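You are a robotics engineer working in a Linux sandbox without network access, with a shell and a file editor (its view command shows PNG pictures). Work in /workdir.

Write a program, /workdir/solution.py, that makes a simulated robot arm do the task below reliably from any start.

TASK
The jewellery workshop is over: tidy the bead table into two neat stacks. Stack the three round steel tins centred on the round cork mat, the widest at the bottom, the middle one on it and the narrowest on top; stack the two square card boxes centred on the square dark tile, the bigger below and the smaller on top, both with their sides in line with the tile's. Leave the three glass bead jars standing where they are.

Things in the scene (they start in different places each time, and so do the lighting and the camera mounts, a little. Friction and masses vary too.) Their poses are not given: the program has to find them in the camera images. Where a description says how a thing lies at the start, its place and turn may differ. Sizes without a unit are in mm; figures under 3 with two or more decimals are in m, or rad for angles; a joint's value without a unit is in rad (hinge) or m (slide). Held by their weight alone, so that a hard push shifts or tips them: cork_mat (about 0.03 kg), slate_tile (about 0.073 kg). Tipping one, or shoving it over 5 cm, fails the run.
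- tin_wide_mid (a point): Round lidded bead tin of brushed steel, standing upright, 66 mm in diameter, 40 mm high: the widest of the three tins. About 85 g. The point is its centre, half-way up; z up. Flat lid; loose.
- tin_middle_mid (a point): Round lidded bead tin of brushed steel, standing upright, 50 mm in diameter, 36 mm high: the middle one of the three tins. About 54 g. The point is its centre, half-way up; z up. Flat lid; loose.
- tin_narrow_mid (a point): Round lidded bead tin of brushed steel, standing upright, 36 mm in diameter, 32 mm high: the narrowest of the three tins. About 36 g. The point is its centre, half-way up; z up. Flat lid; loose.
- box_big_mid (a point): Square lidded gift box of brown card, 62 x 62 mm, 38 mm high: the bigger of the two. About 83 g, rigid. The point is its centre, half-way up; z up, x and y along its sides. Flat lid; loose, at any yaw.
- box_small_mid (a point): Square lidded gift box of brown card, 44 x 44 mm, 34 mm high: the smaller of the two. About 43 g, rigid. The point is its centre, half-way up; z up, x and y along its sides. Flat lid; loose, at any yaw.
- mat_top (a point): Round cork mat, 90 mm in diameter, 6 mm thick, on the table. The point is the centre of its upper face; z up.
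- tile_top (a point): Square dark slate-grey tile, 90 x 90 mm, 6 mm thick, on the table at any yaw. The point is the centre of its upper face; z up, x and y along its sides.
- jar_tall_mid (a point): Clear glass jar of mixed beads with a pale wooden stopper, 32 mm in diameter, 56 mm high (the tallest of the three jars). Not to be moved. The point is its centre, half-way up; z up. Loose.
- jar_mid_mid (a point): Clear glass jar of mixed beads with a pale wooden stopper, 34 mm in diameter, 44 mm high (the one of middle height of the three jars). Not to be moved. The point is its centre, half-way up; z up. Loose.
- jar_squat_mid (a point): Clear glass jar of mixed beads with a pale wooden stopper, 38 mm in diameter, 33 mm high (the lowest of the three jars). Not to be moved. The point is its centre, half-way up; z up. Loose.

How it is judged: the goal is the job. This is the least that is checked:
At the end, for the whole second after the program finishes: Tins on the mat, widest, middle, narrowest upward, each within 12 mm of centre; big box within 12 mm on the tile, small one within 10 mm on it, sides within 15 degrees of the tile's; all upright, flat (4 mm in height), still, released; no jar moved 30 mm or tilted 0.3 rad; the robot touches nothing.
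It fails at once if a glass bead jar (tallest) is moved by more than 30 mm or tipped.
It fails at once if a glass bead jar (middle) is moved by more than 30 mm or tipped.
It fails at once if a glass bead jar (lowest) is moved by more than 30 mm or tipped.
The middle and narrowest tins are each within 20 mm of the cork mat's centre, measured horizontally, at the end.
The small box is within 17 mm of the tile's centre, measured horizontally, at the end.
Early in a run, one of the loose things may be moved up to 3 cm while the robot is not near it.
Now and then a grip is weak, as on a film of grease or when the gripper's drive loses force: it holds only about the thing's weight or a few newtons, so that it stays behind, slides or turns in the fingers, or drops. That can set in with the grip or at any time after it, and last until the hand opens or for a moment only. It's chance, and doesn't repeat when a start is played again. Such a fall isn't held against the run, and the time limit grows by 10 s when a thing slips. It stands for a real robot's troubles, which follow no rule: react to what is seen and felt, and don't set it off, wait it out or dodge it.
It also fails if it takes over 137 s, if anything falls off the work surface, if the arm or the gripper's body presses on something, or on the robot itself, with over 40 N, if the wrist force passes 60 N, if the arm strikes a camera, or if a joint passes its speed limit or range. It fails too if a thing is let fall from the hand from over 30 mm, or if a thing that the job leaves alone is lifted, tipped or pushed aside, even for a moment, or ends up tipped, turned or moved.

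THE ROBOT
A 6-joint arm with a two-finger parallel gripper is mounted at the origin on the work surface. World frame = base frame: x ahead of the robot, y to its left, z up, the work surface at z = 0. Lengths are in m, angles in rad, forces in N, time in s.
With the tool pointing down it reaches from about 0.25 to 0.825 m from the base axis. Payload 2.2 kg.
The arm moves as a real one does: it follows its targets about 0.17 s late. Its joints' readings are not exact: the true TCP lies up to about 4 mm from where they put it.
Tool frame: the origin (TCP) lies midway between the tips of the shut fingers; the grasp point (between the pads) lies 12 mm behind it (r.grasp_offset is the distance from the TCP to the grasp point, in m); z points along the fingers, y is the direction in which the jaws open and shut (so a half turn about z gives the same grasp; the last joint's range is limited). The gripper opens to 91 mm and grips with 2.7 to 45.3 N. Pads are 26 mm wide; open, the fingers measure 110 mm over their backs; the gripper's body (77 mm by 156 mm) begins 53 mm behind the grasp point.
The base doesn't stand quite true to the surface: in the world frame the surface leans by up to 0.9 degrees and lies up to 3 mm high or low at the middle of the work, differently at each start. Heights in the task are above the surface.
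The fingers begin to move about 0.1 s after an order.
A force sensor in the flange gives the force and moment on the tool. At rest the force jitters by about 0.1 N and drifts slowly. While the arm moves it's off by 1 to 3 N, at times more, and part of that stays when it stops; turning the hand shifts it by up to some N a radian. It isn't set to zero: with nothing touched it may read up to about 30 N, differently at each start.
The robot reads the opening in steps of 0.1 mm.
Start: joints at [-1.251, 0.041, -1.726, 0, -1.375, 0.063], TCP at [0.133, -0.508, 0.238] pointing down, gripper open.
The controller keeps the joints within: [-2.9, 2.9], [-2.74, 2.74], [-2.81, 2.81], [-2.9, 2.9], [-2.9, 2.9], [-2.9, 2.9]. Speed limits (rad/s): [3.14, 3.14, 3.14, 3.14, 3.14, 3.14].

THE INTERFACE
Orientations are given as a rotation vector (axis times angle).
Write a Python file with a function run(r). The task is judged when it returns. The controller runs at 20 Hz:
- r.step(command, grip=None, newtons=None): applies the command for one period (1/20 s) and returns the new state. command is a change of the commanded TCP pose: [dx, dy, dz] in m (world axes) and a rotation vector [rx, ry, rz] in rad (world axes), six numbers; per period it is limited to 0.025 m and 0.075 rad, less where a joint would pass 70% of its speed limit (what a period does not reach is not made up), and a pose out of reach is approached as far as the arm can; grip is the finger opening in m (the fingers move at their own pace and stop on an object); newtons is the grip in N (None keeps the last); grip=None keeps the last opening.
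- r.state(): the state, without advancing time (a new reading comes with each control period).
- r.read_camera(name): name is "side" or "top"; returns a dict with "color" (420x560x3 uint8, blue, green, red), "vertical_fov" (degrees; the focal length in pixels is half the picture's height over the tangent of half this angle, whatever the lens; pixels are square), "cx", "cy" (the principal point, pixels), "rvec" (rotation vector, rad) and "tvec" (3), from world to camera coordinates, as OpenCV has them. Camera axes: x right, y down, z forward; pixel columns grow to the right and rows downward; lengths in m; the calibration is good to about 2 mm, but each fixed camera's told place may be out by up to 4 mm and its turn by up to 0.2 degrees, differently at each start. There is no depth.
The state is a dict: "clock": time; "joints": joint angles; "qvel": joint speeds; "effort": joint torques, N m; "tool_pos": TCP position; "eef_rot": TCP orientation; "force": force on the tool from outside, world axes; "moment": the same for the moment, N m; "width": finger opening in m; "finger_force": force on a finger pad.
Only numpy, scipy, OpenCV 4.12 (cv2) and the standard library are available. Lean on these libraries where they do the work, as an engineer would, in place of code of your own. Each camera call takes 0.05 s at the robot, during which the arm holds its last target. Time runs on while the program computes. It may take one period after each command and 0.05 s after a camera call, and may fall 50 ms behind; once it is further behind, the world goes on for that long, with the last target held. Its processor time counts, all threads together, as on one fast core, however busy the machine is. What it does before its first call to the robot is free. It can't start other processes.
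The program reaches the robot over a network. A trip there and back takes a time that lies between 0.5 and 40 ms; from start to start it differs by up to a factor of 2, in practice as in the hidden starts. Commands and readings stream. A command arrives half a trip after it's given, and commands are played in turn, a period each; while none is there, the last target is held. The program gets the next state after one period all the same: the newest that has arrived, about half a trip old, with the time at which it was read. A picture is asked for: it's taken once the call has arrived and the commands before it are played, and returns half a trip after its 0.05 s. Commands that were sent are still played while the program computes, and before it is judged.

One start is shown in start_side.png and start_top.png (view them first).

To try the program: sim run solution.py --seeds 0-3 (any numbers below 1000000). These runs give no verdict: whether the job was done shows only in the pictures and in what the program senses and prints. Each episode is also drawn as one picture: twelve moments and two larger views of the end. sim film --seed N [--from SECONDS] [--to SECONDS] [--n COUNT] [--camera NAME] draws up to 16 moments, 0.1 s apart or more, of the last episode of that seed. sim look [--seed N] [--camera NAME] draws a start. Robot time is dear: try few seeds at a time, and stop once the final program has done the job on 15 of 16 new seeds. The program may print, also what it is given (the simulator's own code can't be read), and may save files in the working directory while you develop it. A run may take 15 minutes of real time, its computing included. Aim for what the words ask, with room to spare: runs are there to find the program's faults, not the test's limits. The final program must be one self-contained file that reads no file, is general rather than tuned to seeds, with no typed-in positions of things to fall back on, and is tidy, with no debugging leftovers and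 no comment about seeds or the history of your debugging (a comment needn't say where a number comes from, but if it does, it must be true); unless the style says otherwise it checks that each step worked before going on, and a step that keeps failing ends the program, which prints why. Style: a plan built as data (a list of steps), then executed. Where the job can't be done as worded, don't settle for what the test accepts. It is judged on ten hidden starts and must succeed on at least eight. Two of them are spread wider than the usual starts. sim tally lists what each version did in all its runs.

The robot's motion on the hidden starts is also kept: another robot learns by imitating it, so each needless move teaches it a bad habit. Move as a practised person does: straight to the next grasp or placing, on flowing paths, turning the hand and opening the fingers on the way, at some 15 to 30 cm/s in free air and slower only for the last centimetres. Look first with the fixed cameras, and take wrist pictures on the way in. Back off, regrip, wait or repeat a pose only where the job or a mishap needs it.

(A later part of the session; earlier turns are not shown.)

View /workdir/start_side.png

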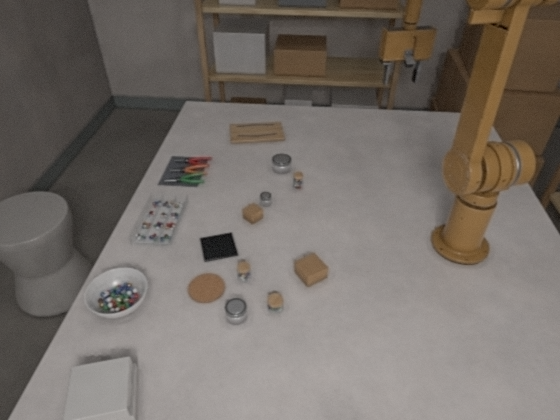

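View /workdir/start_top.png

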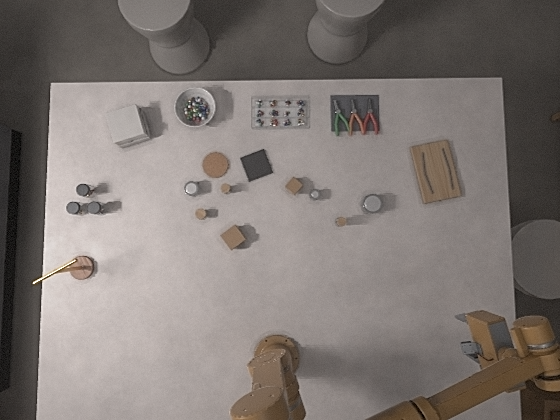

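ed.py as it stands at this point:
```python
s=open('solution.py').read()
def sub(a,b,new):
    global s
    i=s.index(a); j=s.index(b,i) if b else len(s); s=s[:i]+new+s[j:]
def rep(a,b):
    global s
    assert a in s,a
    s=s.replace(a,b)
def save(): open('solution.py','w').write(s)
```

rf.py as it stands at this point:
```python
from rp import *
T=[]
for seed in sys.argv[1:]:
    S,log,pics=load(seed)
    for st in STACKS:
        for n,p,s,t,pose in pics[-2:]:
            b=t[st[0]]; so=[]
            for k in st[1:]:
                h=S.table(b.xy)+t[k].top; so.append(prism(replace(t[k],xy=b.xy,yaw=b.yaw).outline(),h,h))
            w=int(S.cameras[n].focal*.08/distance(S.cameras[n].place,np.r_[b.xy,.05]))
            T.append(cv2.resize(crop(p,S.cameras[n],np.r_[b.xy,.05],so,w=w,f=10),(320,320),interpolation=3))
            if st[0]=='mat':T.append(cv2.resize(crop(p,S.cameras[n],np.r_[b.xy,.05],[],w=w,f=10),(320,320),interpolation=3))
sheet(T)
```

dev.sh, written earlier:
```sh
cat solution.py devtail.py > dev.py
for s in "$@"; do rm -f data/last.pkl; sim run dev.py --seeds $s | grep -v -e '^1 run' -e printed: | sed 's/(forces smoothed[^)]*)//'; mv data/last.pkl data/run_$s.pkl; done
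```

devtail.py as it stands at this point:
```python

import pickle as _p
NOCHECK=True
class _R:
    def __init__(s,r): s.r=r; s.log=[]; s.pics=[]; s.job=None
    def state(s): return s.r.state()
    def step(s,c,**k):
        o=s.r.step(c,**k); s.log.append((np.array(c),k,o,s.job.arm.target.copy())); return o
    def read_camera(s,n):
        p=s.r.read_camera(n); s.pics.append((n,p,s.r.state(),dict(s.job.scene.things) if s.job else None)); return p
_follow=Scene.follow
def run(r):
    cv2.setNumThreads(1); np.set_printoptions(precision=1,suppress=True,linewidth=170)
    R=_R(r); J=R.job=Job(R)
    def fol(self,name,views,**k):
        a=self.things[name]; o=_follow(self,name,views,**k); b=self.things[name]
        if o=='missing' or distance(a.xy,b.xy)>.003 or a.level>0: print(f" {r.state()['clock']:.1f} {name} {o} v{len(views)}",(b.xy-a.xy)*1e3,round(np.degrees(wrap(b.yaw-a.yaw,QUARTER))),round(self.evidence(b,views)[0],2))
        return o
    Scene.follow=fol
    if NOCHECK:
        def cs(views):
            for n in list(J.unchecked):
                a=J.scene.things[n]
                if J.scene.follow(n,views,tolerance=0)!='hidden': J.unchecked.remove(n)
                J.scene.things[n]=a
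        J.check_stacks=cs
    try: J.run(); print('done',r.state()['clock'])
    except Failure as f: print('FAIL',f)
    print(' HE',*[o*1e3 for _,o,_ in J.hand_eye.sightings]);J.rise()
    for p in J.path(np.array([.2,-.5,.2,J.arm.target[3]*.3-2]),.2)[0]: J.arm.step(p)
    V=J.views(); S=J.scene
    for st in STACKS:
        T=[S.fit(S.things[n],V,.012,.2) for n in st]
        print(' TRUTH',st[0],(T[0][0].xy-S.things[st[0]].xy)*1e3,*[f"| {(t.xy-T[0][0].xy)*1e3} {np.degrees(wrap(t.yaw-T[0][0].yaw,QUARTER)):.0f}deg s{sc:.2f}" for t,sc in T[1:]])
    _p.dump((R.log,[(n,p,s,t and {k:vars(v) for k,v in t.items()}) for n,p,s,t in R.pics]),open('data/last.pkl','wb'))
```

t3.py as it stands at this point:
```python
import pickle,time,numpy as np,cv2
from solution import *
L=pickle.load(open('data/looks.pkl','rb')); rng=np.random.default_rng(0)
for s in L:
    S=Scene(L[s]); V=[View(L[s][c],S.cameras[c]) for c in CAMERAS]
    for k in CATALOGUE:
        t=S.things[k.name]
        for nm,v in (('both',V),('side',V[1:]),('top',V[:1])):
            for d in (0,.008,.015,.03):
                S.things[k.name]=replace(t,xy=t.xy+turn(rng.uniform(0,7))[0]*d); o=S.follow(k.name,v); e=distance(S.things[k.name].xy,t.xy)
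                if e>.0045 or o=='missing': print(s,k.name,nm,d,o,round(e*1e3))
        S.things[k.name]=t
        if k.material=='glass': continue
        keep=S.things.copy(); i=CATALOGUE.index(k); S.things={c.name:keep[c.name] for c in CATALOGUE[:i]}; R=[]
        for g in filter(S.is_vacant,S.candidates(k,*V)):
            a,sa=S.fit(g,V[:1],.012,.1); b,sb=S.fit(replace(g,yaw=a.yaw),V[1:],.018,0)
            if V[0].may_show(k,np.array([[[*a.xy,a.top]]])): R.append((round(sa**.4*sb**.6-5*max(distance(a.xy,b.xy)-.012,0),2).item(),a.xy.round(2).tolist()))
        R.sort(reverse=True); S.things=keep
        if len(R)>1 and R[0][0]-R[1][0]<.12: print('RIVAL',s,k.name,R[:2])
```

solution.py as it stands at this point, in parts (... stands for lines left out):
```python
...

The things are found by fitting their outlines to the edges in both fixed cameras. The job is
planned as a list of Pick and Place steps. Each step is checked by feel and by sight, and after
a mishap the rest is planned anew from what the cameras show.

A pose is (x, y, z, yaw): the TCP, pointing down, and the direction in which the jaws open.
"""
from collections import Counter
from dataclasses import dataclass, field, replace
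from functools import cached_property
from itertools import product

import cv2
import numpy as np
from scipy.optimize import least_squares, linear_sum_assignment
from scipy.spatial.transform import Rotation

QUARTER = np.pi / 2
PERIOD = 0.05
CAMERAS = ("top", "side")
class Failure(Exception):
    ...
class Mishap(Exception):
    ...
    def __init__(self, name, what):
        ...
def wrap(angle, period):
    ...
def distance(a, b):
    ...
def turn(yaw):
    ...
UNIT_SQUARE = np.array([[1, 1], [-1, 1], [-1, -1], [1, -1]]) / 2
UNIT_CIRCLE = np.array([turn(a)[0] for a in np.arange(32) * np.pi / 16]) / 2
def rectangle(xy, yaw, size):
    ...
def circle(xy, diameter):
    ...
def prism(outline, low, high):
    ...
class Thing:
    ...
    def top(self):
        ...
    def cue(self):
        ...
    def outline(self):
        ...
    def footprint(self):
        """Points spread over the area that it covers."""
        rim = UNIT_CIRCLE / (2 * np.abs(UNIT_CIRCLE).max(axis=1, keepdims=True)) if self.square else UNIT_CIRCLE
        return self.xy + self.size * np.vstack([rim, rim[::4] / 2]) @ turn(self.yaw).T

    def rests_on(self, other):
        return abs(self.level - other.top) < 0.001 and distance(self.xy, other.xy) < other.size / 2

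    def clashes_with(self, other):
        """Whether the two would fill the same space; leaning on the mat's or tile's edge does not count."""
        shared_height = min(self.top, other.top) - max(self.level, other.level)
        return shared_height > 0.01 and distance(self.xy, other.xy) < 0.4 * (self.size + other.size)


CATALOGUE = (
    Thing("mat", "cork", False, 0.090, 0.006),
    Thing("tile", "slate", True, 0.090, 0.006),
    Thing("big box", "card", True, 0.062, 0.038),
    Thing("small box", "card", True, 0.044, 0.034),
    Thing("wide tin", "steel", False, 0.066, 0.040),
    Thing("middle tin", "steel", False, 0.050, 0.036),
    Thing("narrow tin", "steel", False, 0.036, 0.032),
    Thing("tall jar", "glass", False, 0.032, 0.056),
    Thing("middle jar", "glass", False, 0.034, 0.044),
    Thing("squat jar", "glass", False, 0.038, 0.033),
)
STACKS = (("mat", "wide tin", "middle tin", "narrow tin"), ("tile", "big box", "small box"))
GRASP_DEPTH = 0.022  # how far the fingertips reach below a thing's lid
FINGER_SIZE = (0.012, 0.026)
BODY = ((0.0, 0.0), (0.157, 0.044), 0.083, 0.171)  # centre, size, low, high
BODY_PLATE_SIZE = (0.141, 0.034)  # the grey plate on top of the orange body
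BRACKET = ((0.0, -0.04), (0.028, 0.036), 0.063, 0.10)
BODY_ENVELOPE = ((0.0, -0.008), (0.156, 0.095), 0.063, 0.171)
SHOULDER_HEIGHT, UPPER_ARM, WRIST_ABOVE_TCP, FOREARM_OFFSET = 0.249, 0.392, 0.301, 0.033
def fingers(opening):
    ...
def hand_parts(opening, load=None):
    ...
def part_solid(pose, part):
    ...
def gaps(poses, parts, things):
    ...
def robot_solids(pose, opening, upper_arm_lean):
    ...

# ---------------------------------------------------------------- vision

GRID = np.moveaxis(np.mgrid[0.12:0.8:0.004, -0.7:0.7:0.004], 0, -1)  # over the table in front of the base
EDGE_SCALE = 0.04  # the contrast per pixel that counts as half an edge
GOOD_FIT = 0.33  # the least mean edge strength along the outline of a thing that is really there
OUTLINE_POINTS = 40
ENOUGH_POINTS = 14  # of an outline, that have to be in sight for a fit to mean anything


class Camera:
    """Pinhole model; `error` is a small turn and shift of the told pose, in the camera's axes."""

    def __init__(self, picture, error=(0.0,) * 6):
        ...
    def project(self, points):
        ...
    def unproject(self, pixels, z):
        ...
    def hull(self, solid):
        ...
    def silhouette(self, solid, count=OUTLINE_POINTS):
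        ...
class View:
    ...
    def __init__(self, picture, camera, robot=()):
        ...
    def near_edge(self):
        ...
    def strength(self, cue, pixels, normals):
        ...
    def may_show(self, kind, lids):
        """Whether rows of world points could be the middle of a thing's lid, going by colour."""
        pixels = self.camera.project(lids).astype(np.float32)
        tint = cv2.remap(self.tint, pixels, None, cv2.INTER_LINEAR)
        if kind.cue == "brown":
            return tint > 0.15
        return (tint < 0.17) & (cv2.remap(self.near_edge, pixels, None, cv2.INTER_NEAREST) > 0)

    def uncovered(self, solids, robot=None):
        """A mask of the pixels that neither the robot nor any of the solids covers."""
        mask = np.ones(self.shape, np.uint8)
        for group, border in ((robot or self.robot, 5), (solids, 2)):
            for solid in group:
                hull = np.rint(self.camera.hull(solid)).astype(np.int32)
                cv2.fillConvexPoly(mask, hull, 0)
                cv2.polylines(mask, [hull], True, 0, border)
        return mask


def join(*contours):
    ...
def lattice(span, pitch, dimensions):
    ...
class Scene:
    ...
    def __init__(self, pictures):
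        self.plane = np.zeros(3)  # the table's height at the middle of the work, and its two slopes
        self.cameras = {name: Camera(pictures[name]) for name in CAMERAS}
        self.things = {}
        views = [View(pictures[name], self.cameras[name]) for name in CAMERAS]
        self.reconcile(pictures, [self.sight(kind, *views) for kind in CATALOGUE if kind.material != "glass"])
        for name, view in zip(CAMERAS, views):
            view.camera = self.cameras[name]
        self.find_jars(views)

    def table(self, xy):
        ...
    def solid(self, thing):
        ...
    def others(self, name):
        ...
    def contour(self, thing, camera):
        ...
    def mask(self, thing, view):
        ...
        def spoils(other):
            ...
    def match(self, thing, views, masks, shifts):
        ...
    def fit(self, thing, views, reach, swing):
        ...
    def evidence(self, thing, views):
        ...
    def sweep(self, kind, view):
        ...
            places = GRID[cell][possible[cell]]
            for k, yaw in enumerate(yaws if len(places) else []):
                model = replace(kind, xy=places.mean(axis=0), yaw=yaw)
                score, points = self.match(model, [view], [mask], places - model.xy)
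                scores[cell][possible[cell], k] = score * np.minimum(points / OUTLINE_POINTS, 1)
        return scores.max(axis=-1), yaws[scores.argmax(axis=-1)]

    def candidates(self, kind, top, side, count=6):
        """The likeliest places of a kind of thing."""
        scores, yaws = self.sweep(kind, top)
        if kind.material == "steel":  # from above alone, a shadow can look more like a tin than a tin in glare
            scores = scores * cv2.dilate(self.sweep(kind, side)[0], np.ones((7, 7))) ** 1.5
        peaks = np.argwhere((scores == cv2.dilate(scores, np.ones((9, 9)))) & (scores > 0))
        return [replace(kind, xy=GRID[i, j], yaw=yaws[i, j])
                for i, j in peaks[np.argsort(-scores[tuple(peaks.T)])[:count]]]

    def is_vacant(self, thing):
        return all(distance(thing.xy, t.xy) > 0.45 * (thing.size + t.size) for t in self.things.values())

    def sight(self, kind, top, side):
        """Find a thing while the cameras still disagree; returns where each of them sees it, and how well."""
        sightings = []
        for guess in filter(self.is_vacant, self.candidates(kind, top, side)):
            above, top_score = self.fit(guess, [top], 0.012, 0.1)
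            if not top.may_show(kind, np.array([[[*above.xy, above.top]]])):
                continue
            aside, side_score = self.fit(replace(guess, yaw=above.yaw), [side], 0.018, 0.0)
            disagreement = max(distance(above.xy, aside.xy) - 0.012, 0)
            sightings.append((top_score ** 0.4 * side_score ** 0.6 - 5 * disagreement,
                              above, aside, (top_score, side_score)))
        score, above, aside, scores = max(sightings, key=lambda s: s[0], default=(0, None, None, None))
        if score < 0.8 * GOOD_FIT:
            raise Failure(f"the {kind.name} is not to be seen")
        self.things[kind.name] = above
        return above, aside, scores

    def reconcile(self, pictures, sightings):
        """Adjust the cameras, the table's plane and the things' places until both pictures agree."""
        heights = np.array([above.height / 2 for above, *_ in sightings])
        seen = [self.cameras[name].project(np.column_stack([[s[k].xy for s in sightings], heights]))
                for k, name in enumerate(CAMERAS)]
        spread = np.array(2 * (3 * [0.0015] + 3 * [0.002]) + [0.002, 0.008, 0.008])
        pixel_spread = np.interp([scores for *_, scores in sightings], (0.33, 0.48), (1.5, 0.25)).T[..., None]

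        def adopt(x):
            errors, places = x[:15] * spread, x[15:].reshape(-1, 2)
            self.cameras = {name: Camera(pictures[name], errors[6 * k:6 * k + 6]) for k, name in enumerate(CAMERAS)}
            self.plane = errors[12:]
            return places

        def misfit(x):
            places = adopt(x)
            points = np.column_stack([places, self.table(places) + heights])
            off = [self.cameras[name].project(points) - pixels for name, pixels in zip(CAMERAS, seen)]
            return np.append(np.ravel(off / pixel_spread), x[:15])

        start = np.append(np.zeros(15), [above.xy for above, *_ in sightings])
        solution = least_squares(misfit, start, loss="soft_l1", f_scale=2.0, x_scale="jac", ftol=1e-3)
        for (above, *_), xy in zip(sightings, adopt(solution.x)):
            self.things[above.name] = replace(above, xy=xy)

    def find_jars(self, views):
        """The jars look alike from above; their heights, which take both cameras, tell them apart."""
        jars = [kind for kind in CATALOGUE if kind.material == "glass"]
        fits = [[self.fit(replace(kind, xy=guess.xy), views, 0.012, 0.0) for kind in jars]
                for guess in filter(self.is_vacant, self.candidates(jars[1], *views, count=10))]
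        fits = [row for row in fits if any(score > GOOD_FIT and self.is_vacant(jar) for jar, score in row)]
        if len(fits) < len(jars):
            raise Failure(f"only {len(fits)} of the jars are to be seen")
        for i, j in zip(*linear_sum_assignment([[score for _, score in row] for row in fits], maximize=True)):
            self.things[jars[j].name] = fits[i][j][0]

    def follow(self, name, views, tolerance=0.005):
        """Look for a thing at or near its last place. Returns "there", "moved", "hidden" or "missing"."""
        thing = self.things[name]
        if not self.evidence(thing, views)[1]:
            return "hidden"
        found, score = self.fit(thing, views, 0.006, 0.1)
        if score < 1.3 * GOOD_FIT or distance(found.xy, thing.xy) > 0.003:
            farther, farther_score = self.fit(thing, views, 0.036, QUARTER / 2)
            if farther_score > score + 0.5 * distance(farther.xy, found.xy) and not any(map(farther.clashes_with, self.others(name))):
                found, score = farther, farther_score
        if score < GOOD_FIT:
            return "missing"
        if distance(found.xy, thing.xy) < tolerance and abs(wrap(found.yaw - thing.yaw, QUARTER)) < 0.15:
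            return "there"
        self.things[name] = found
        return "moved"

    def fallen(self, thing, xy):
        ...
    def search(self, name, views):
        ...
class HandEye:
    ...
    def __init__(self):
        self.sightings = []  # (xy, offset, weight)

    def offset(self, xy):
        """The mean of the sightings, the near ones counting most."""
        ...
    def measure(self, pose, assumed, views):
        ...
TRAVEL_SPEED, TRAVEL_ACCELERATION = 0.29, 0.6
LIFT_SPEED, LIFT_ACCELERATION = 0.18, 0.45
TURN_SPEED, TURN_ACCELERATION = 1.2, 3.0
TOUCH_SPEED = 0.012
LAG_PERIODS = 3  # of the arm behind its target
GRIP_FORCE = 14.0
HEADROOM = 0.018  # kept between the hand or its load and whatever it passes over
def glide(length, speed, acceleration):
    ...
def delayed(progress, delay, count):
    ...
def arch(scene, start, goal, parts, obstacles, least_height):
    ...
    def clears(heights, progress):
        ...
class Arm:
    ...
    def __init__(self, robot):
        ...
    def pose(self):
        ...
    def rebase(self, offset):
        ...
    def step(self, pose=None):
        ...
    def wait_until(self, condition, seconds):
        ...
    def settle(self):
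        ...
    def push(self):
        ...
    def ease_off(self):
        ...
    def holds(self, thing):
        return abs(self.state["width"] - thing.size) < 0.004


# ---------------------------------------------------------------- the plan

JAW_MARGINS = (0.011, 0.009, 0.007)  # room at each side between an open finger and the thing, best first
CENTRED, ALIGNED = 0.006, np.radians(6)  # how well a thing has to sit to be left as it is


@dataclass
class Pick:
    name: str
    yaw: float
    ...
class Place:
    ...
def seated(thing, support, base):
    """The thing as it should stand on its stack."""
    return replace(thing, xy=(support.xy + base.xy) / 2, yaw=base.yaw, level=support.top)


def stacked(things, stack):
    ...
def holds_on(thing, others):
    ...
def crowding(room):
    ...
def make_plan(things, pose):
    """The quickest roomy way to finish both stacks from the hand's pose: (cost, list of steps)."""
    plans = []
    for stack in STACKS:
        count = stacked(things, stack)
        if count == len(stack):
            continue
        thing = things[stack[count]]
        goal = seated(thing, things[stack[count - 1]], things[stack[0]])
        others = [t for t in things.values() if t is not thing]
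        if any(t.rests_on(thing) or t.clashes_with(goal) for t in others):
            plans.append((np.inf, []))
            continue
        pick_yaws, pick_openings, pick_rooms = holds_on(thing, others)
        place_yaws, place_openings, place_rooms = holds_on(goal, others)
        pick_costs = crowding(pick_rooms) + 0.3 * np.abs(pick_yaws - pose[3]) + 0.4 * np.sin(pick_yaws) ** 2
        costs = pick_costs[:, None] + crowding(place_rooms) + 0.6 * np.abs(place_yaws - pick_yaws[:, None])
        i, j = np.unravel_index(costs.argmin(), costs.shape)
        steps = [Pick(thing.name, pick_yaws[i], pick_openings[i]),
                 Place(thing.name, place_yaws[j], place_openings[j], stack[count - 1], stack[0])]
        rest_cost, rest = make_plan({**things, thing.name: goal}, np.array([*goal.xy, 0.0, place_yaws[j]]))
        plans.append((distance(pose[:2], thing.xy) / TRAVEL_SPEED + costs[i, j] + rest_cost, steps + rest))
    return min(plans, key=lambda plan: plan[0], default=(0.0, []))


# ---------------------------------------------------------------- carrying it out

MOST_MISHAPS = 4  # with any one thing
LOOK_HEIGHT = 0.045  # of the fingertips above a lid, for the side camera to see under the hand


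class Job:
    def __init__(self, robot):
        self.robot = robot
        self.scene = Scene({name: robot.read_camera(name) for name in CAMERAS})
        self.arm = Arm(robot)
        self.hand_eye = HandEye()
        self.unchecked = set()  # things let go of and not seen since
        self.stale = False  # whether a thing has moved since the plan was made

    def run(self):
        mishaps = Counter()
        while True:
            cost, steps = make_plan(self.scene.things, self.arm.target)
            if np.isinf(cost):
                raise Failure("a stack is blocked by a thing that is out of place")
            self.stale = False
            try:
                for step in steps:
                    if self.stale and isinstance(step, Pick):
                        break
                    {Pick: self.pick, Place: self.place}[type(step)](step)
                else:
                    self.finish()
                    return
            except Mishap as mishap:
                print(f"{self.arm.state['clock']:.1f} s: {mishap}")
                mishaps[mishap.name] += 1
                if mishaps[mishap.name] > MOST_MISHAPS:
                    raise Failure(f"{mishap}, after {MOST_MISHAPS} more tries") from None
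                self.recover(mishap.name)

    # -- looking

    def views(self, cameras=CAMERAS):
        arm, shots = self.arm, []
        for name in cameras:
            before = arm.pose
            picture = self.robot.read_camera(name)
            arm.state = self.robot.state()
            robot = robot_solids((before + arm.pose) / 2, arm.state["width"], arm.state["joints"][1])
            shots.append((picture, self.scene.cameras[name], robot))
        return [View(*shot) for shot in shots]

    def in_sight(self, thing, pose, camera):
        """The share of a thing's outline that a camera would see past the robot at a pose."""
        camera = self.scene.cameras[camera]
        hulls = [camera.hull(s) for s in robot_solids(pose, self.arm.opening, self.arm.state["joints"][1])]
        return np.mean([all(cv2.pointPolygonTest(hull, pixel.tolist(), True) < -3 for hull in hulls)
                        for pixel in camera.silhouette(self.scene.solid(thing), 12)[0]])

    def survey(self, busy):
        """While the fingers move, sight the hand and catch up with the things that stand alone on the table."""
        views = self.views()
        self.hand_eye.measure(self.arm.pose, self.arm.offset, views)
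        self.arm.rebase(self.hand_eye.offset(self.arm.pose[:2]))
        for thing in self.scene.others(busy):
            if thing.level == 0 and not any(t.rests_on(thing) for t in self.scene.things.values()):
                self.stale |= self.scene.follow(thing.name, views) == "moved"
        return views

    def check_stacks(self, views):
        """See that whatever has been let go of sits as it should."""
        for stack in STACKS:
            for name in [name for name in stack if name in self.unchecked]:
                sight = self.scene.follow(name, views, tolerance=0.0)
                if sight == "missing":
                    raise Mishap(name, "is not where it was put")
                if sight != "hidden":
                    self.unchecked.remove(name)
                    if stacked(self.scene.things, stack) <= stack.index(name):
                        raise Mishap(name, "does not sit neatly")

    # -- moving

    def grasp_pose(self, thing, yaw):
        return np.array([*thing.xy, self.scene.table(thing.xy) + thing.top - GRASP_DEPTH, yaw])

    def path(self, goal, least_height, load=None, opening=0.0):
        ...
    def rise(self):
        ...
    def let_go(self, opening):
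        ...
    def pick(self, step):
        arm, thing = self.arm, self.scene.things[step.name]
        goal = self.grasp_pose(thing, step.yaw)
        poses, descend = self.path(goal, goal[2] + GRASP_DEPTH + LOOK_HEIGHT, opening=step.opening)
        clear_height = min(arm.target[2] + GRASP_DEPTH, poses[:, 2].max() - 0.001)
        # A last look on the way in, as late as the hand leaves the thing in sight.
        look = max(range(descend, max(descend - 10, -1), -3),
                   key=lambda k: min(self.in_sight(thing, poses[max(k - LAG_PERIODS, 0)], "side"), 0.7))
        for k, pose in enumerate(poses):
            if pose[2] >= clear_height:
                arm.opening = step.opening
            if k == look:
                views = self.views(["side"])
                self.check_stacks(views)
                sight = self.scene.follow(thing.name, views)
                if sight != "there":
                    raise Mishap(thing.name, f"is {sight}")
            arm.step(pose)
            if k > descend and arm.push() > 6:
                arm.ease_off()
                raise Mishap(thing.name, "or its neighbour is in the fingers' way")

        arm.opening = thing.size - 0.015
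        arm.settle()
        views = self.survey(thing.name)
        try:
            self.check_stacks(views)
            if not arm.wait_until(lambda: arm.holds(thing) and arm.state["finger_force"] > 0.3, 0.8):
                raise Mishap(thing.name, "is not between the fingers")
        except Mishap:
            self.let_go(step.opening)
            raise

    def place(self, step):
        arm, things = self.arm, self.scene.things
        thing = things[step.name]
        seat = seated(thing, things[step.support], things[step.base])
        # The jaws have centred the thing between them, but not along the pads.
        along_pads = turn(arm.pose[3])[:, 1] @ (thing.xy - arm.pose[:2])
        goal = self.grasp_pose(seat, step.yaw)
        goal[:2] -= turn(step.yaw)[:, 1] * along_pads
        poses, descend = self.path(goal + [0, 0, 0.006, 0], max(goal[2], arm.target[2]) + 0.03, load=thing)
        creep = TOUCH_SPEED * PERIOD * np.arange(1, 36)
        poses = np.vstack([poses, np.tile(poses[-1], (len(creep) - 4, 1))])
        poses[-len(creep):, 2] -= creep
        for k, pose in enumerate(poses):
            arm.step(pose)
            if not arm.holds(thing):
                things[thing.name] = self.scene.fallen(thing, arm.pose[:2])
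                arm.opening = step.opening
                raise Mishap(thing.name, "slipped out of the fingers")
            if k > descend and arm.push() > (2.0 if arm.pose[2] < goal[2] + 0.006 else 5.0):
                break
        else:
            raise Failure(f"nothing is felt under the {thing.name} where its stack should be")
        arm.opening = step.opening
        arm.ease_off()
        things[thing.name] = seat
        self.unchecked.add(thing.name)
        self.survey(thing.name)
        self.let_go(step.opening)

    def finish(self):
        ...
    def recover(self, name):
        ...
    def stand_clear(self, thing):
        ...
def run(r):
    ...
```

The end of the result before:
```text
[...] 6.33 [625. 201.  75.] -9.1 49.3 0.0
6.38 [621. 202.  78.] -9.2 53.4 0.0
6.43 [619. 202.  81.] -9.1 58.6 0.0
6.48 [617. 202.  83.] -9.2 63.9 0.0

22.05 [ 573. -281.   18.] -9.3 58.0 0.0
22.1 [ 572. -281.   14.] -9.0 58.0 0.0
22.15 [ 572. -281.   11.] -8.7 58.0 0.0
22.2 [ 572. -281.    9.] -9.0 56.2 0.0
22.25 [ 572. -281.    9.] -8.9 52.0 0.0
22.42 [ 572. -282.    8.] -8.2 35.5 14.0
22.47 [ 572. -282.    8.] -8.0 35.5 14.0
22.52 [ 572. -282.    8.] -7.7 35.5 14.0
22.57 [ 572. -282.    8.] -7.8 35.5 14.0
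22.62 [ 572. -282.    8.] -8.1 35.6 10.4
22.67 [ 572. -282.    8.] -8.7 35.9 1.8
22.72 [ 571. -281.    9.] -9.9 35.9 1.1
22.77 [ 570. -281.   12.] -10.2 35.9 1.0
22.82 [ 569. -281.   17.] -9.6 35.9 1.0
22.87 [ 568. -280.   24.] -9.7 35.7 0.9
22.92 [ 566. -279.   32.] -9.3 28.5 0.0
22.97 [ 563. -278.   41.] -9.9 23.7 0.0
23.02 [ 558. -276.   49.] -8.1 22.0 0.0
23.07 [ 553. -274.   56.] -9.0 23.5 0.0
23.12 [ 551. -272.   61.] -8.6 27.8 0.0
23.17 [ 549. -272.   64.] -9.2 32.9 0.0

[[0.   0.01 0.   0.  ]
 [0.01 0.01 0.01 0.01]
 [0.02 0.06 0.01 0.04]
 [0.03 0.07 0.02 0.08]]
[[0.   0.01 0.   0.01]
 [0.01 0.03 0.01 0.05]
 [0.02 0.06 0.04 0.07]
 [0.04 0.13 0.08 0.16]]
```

```bash
cd /workdir; python3 - <<'E'
from ed import *
rep('''        self.reconcile(pictures, [self.sight(kind, *views) for kind in CATALOGUE if kind.material != "glass"])
''','''        sightings = []
        for material in ("cork", "slate", "card", "steel"):
            sightings += self.identify([kind for kind in CATALOGUE if kind.material == material], *views)
        self.reconcile(pictures, sightings)
''')
sub('    def is_vacant','    def find_jars','''    def is_vacant(self, thing):
        return all(map(thing.is_apart_from, self.things.values()))

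    def sightings(self, kind, top, side):
        """The plausible fits of a kind of thing, made in each view alone as the cameras still disagree."""
        found = []
        for guess in filter(self.is_vacant, self.candidates(kind, top, side)):
            above, top_score = self.fit(guess, [top], 0.012, 0.1)
            aside, side_score = self.fit(replace(guess, yaw=above.yaw), [side], 0.018, 0.0)
            disagreement = max(distance(above.xy, aside.xy) - 0.012, 0)
            merit = top_score ** 0.4 * side_score ** 0.6 - 5 * disagreement - 0.7 * side.lid_roughness(aside)
            if merit > 0.75 * GOOD_FIT and top.may_show(kind, np.array([[[*above.xy, above.top]]])):
                found.append(Sighting(above, aside, (top_score, side_score), merit))
        return found

    def identify(self, kinds, top, side):
        """Find things that look alike, each in a place of its own."""
        choices = [choice for choice in product(*(self.sightings(kind, top, side) for kind in kinds))
                   if all(a.above.is_apart_from(b.above) for a, b in combinations(choice, 2))]
        if not choices:
            raise Failure("cannot find all of: " + ", ".join(kind.name for kind in kinds))
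        best = max(choices, key=lambda choice: sum(s.merit for s in choice))
        self.things.update({s.above.name: s.above for s in best})
        return best

    def reconcile(self, pictures, sightings):
        """Adjust the cameras, the table's plane and the things' places until both pictures agree."""
        heights = np.array([s.above.height / 2 for s in sightings])
        seen = [self.cameras["top"].project(np.column_stack([[s.above.xy for s in sightings], heights])),
                self.cameras["side"].project(np.column_stack([[s.aside.xy for s in sightings], heights]))]
        pixel_spread = np.interp([s.scores for s in sightings], (GOOD_FIT, 0.48), (1.5, 0.25)).T[..., None]
        spread = np.array(2 * (3 * [0.0015] + 3 * [0.002]) + [0.002, 0.008, 0.008])  # of two cameras and the plane

        def adopt(x):
            errors, places = x[:15] * spread, x[15:].reshape(-1, 2)
            self.cameras = {name: Camera(pictures[name], errors[6 * k:6 * k + 6]) for k, name in enumerate(CAMERAS)}
            self.plane = errors[12:]
            return places

        def misfit(x):
            places = adopt(x)
            points = np.column_stack([places, self.table(places) + heights])
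            off = [self.cameras[name].project(points) - pixels for name, pixels in zip(CAMERAS, seen)]
            return np.append(off / pixel_spread, x[:15])

        start = np.append(np.zeros(15), [s.above.xy for s in sightings])
        solution = least_squares(misfit, start, loss="soft_l1", f_scale=2.0, x_scale="jac", ftol=1e-3)
        for s, xy in zip(sightings, adopt(solution.x)):
            self.things[s.above.name] = replace(s.above, xy=xy)

''')
rep("import product","import combinations, product")
rep("import Counter","import Counter, namedtuple")
rep("def join(",'''Sighting = namedtuple("Sighting", "above aside scores merit")  # one thing as each camera has it


def join(''')
rep('''    def clashes_with''','''    def is_apart_from(self, other):
        return distance(self.xy, other.xy) > 0.45 * (self.size + other.size)

    def clashes_with''')
rep('''    def uncovered(''','''    def lid_roughness(self, thing):
        """Low on a real lid, which is plain; high on a heap of beads with a similar outline."""
        roughness = 0.0
        for cue, share, weight in (("brown", 0.6, 2.0), ("dark", 0.25, 1.0)):
            ring = self.camera.project(prism(circle(thing.xy, share * thing.size), thing.top, thing.top))
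            edges = cv2.remap(self.edges[cue], ring[None].astype(np.float32), None, cv2.INTER_LINEAR)
            roughness += weight * np.linalg.norm(edges, axis=-1).mean()
        return roughness

    def uncovered(''')
rep("def candidates(self, kind, top, side, count=6)","def candidates(self, kind, top, side, count=8)")
sub('''        found, score = self.fit(thing, views, 0.006, 0.1)''','        if score < GOOD_FIT:\n            return "missing"','''        # Stacked things show less of their outline, so it takes more to believe that one is out of place.
        near, gain = (0.004, 0.05) if thing.level > 0 else (0.006, 0.005)
        found, score = self.fit(thing, views, near, 0.1)
        if score < 1.5 * GOOD_FIT or distance(found.xy, thing.xy) > 0.003:
            farther, farther_score = self.fit(thing, views, 0.036, QUARTER / 2)
            needed = score + gain + 0.5 * distance(farther.xy, found.xy)
            if farther_score > needed and not any(map(farther.clashes_with, self.others(name))):
                found, score = farther, farther_score
''')
sub('    def check_stacks','    # -- moving','''    def check_stacks(self, views, decisive=True):
        """See that whatever has been let go of sits as it should. A glance in passing can only confirm that."""
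        scene = self.scene
        for stack in STACKS:
            for name in self.unchecked.intersection(stack):
                expected = scene.things[name]
                sight = scene.follow(name, views, tolerance=0.0)
                if sight == "hidden":
                    continue
                if sight != "missing" and stacked(scene.things, stack) > stack.index(name):
                    self.unchecked.remove(name)
                elif decisive:
                    raise Mishap(name, "does not seem to sit neatly")
                else:
                    scene.things[name] = expected

''')
rep('''                self.check_stacks(views)
                sight''','''                self.check_stacks(views, decisive=False)
                sight''')
rep('''        self.unchecked.add(thing.name)
''','''        self.unchecked = self.unchecked - {step.support} | {thing.name}  # the support has just been felt
''')
rep("xy=(support.xy + base.xy) / 2","xy=(support.xy + 2 * base.xy) / 3")
rep("CENTRED, ALIGNED = 0.006, np.radians(6)","CENTRED, ALIGNED = 0.0065, np.radians(7)")
rep("ENOUGH_POINTS = 14","ENOUGH_POINTS = 13")
save()
s=open('devtail.py').read()
s=s.replace("NOCHECK=True","NOCHECK=False").replace("for n in st]","for n in (st[0],st[-1])]")
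open('devtail.py','w').write(s)
s=open('t3.py').read()
i=s.index("        for g in filter");j=s.index("        R.sort")
s=s[:i]+"        R=[(round(float(x.merit),2),x.above.xy.round(2).tolist()) for x in S.sightings(k,*V)]\n"+s[j:]
s=s.replace(",('top',V[:1])","")
open('t3.py','w').write(s)
E
python3 t3.py; bash dev.sh 4 5 9 11 15 17; python3 rf.py 4 5 9 11 15 17
```

View /workdir/v.png

```text
RIVAL 9 wide tin [(0.44, [0.47, 0.13]), (0.35, [0.49, 0.4])]
RIVAL 9 middle tin [(0.46, [0.5, 0.4]), (0.35, [0.58, 0.06])]
10 squat jar side 0.008 moved 6
10 squat jar side 0.015 moved 6
10 squat jar side 0.03 moved 6
RIVAL 11 middle tin [(0.42, [0.37, 0.33]), (0.37, [0.59, 0.34])]
11 narrow tin both 0.03 moved 5
RIVAL 12 wide tin [(0.41, [0.49, 0.34]), (0.3, [0.45, -0.2])]
RIVAL 12 narrow tin [(0.39, [0.49, -0.04]), (0.31, [0.65, -0.12])]
RIVAL 13 wide tin [(0.41, [0.48, 0.14]), (0.33, [0.54, -0.25])]
RIVAL 15 narrow tin [(0.4, [0.41, 0.43]), (0.29, [0.79, -0.02])]
RIVAL 18 wide tin [(0.42, [0.59, 0.0]), (0.38, [0.56, -0.33])]
28 middle tin side 0.015 moved 11
28 middle tin side 0.03 moved 11
29 tall jar side 0.015 moved 6
30 narrow tin side 0 moved 5
30 narrow tin side 0.03 moved 5
RIVAL 30 narrow tin [(0.43, [0.39, -0.26]), (0.33, [0.79, -0.02])]
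seed 4: ran (35.86 s, 1.14 s of it while the program computed)
  peaks : {'wrist_N': 17.37, 'joint_speed': 0.43}
     5.2 mat moved v2 [-8.5 16.5] 0 0.53
     8.9 wide tin moved v1 [1.5 6. ] 0 0.38
     15.8 big box hidden v1 [0. 0.] 0 0.0
     16.9 big box moved v2 [0.5 2.5] 0 0.6
     21.9 middle tin hidden v1 [0. 0.] 0 0.0
     23.2 middle tin moved v2 [2.  1.5] 0 0.68
     26.9 narrow tin moved v1 [ 1. -1.] 0 0.69
     32.8 small box moved v2 [1.  4.5] 0 0.51
    done 32.75
     HE [-1.6  1.6 -3. ] [-0.9  1.6 -3. ] [-1.3  0.9 -3.7] [-1.2  1.4 -3.2] [-2.8  2.1  0.5] [-2.   2.1 -3. ] [-2.3  1.9 -0.8] [-0.8 -2.  -4.2] [-1.5  0.5 -2.2] [-0.7  0.5 -3.6]
     TRUTH mat [-2.  0.] | [4.8 2.2] 0deg s0.67
     TRUTH tile [0. 0.] | [0.7 3.8] 1deg s0.57
seed 4 drawn, picture: /workdir/pics/film_46_4.png
seed 5: ran (35.68 s, 1.03 s of it while the program computed)
  peaks : {'wrist_N': 12.4, 'joint_speed': 0.26}
     4.0 narrow tin moved v2 [ 18.  -13.5] 0 0.62
     8.8 big box hidden v1 [0. 0.] 0 0.0
     10.0 big box moved v2 [-1.  3.] -1 0.63
     15.7 wide tin moved v1 [1.  3.5] 0 0.5
     21.7 middle tin hidden v1 [0. 0.] 0 0.0
     23.0 middle tin moved v2 [2.  1.5] 0 0.68
     27.4 small box hidden v1 [0. 0.] 0 0.44
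     28.5 small box moved v2 [-0.5  4.5] 1 0.63
     31.9 narrow tin moved v2 [ 3.  -2.5] 0 0.69
    done 31.925
     HE [0.  0.7 0.7] [-0.7  3.   1.4] [-1.2  1.5  1.2] [-1.4  2.8  1.9] [-1.1  1.7  3.5] [-1.8  2.4  2.5] [-1.2  2.5  1.8] [-1.   3.9  2.4] [-0.4  3.6  0.6] [-1.2  3.4  1.9]
     TRUTH mat [-0.5  1. ] | [ 3.3 -0.6] 0deg s0.66
     TRUTH tile [0. 0.] | [-0.3  7. ] -2deg s0.64
seed 5 drawn, picture: /workdir/pics/film_47_5.png
seed 9: ran (47.58 s, 1.21 s of it while the program computed)
  peaks : {'wrist_N': 15.9, 'joint_speed': 0.29}
     5.2 middle tin moved v2 [-13.5  22. ] 0 0.41
     11.9 wide tin moved v1 [ 6.  -0.5] 0 0.58
     19.2 middle tin hidden v1 [0. 0.] 0 0.0
     20.6 middle tin moved v2 [ 6.  -2.5] 0 0.58
    20.8 s: the middle tin does not seem to sit neatly
     21.8 middle tin moved v2 [0. 0.] 0 0.57
     30.4 big box moved v1 [4.5 5. ] -3 0.51
     31.5 big box moved v2 [0.  5.5] -2 0.79
    32.0 s: the small box slipped out of the fingers
     32.8 big box there v2 [0. 0.] 0 0.64
     32.8 middle tin there v2 [0. 0.] 0 0.49
     38.8 small box hidden v1 [0. 0.] 0 0.0
     39.9 small box moved v2 [2.5 4. ] -3 0.74
     44.2 narrow tin moved v2 [1.5 0. ] 0 0.58
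    done 44.2333
     HE [2.3 4.6 0.7] [3.9 3.9 0. ] [1.  4.6 3. ] [ 4.9  4.1 -1. ] [ 3.   5.2 -1.3] [ 3.4  5.6 -0.9] [ 4.7  4.1 -2.6] [1.4 6.1 1.8] [1.1 6.  1.4] [ 5.8  6.1 -2.4] [3.2 5.9 0.3] [ 6.3  4.6 -1.3]
     TRUTH mat [-1.5  2.5] | [ 5.2 -2.7] 0deg s0.58
     TRUTH tile [ 0. -1.] | [2.  6.8] -1deg s0.66
seed 9 drawn, picture: /workdir/pics/film_48_9.png
seed 11: ran (35.21 s, 1.39 s of it while the program computed)
  peaks : {'wrist_N': 14.44, 'joint_speed': 0.45}
     4.9 wide tin moved v2 [  5.5 -20.5] 0 0.41
     8.7 big box moved v1 [1.  0.5] 0 0.46
     14.7 wide tin hidden v1 [0. 0.] 0 0.0
     15.8 wide tin moved v2 [-5.5  0.5] 0 0.4
     20.2 middle tin moved v1 [1.5 0. ] 0 0.58
     25.2 narrow tin moved v1 [ 1.  -0.5] 0 0.55
     30.4 small box moved v2 [ 1.5 30.5] -2 0.55
    30.4 s: the small box does not seem to sit neatly
     30.6 small box moved v2 [0. 0.] 0 0.54
     32.1 narrow tin there v2 [0. 0.] 0 0.4
    done 32.2583
     HE [0.  1.6 1.6] [0.  1.6 3.9] [-0.7  3.9  2.2] [-0.8  1.3  2.8] [-2.   0.8  4.2] [-0.9  2.   3.6] [-2.8  2.7  4.3] [-1.1  1.7  3.3] [0.4 1.1 1.8] [0.1 2.7 1.5]
     TRUTH mat [0.5 0.5] | [ 1.4 -3.9] 0deg s0.46
     TRUTH tile [ 0.5 -0.5] | [2.  5.5] -1deg s0.50
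seed 11 drawn, picture: /workdir/pics/film_49_11.png
seed 15: ran (36.99 s, 1.05 s of it while the program computed)
  peaks : {'wrist_N': 10.41, 'joint_speed': 0.27}
     4.5 middle tin moved v2 [-11.  -24.5] 0 0.6
     8.8 big box moved v1 [-2.5 -0.5] -1 0.53
     14.7 wide tin moved v1 [-1. -2.] 0 0.46
     19.2 small box moved v1 [-0.5  4. ] 0 0.53
     25.0 middle tin moved v1 [-3.  -3.5] 0 0.59
    26.8 s: the narrow tin slipped out of the fingers
     27.4 small box there v2 [0. 0.] 0 0.62
     27.4 middle tin there v2 [0. 0.] 0 0.45
     32.0 narrow tin moved v2 [-0.5  3. ] 0 0.59
    done 32.0333
     HE [ 0.7  0.  -0.7] [-0.9  2.3 -0.7] [-0.6  3.2 -0.7] [-2.1  4.2  0. ] [-2.9  4.7  1.8] [-1.5  3.8  1.4] [-0.4  3.   0.2] [-2.6  4.6  1.1] [-2.9  3.5  2.5] [-3.3  3.1  2.5] [-2.3  4.   1.6]
     TRUTH mat [-1. -1.] | [0.4 3.6] 0deg s0.50
     TRUTH tile [0. 0.] | [0.2 3.8] 1deg s0.63
seed 15 drawn, picture: /workdir/pics/film_50_15.png
seed 17: ran (35.46 s, 1.08 s of it while the program computed)
  peaks : {'wrist_N': 8.83, 'joint_speed': 0.4}
     9.0 big box moved v1 [-2.   2.5] 0 0.52
     14.4 wide tin moved v1 [1. 3.] 0 0.53
     19.4 small box moved v1 [0.5 5. ] -1 0.53
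     25.4 middle tin moved v1 [ 2.5 -2.5] 0 0.63
     30.2 narrow tin moved v2 [ 3.  -2.5] 0 0.63
    done 30.1667
     HE [-0.7  0.7  0. ] [0.7 0.7 0. ] [-3.6  3.   1.6] [-3.3  4.2  2.9] [-2.7  4.7  1.2] [-0.9  3.6  0.6] [-1.6  2.9  0.9] [-3.9  4.6  2.3] [-1.5  4.9  2.6] [-3.3  4.9  3.7]
     TRUTH mat [-0.5 -0.5] | [ 1.4 -0.5] 0deg s0.65
     TRUTH tile [ 0.5 -1. ] | [-1.2  6.8] 2deg s0.59
seed 17 drawn, picture: /workdir/pics/film_51_17.png
```

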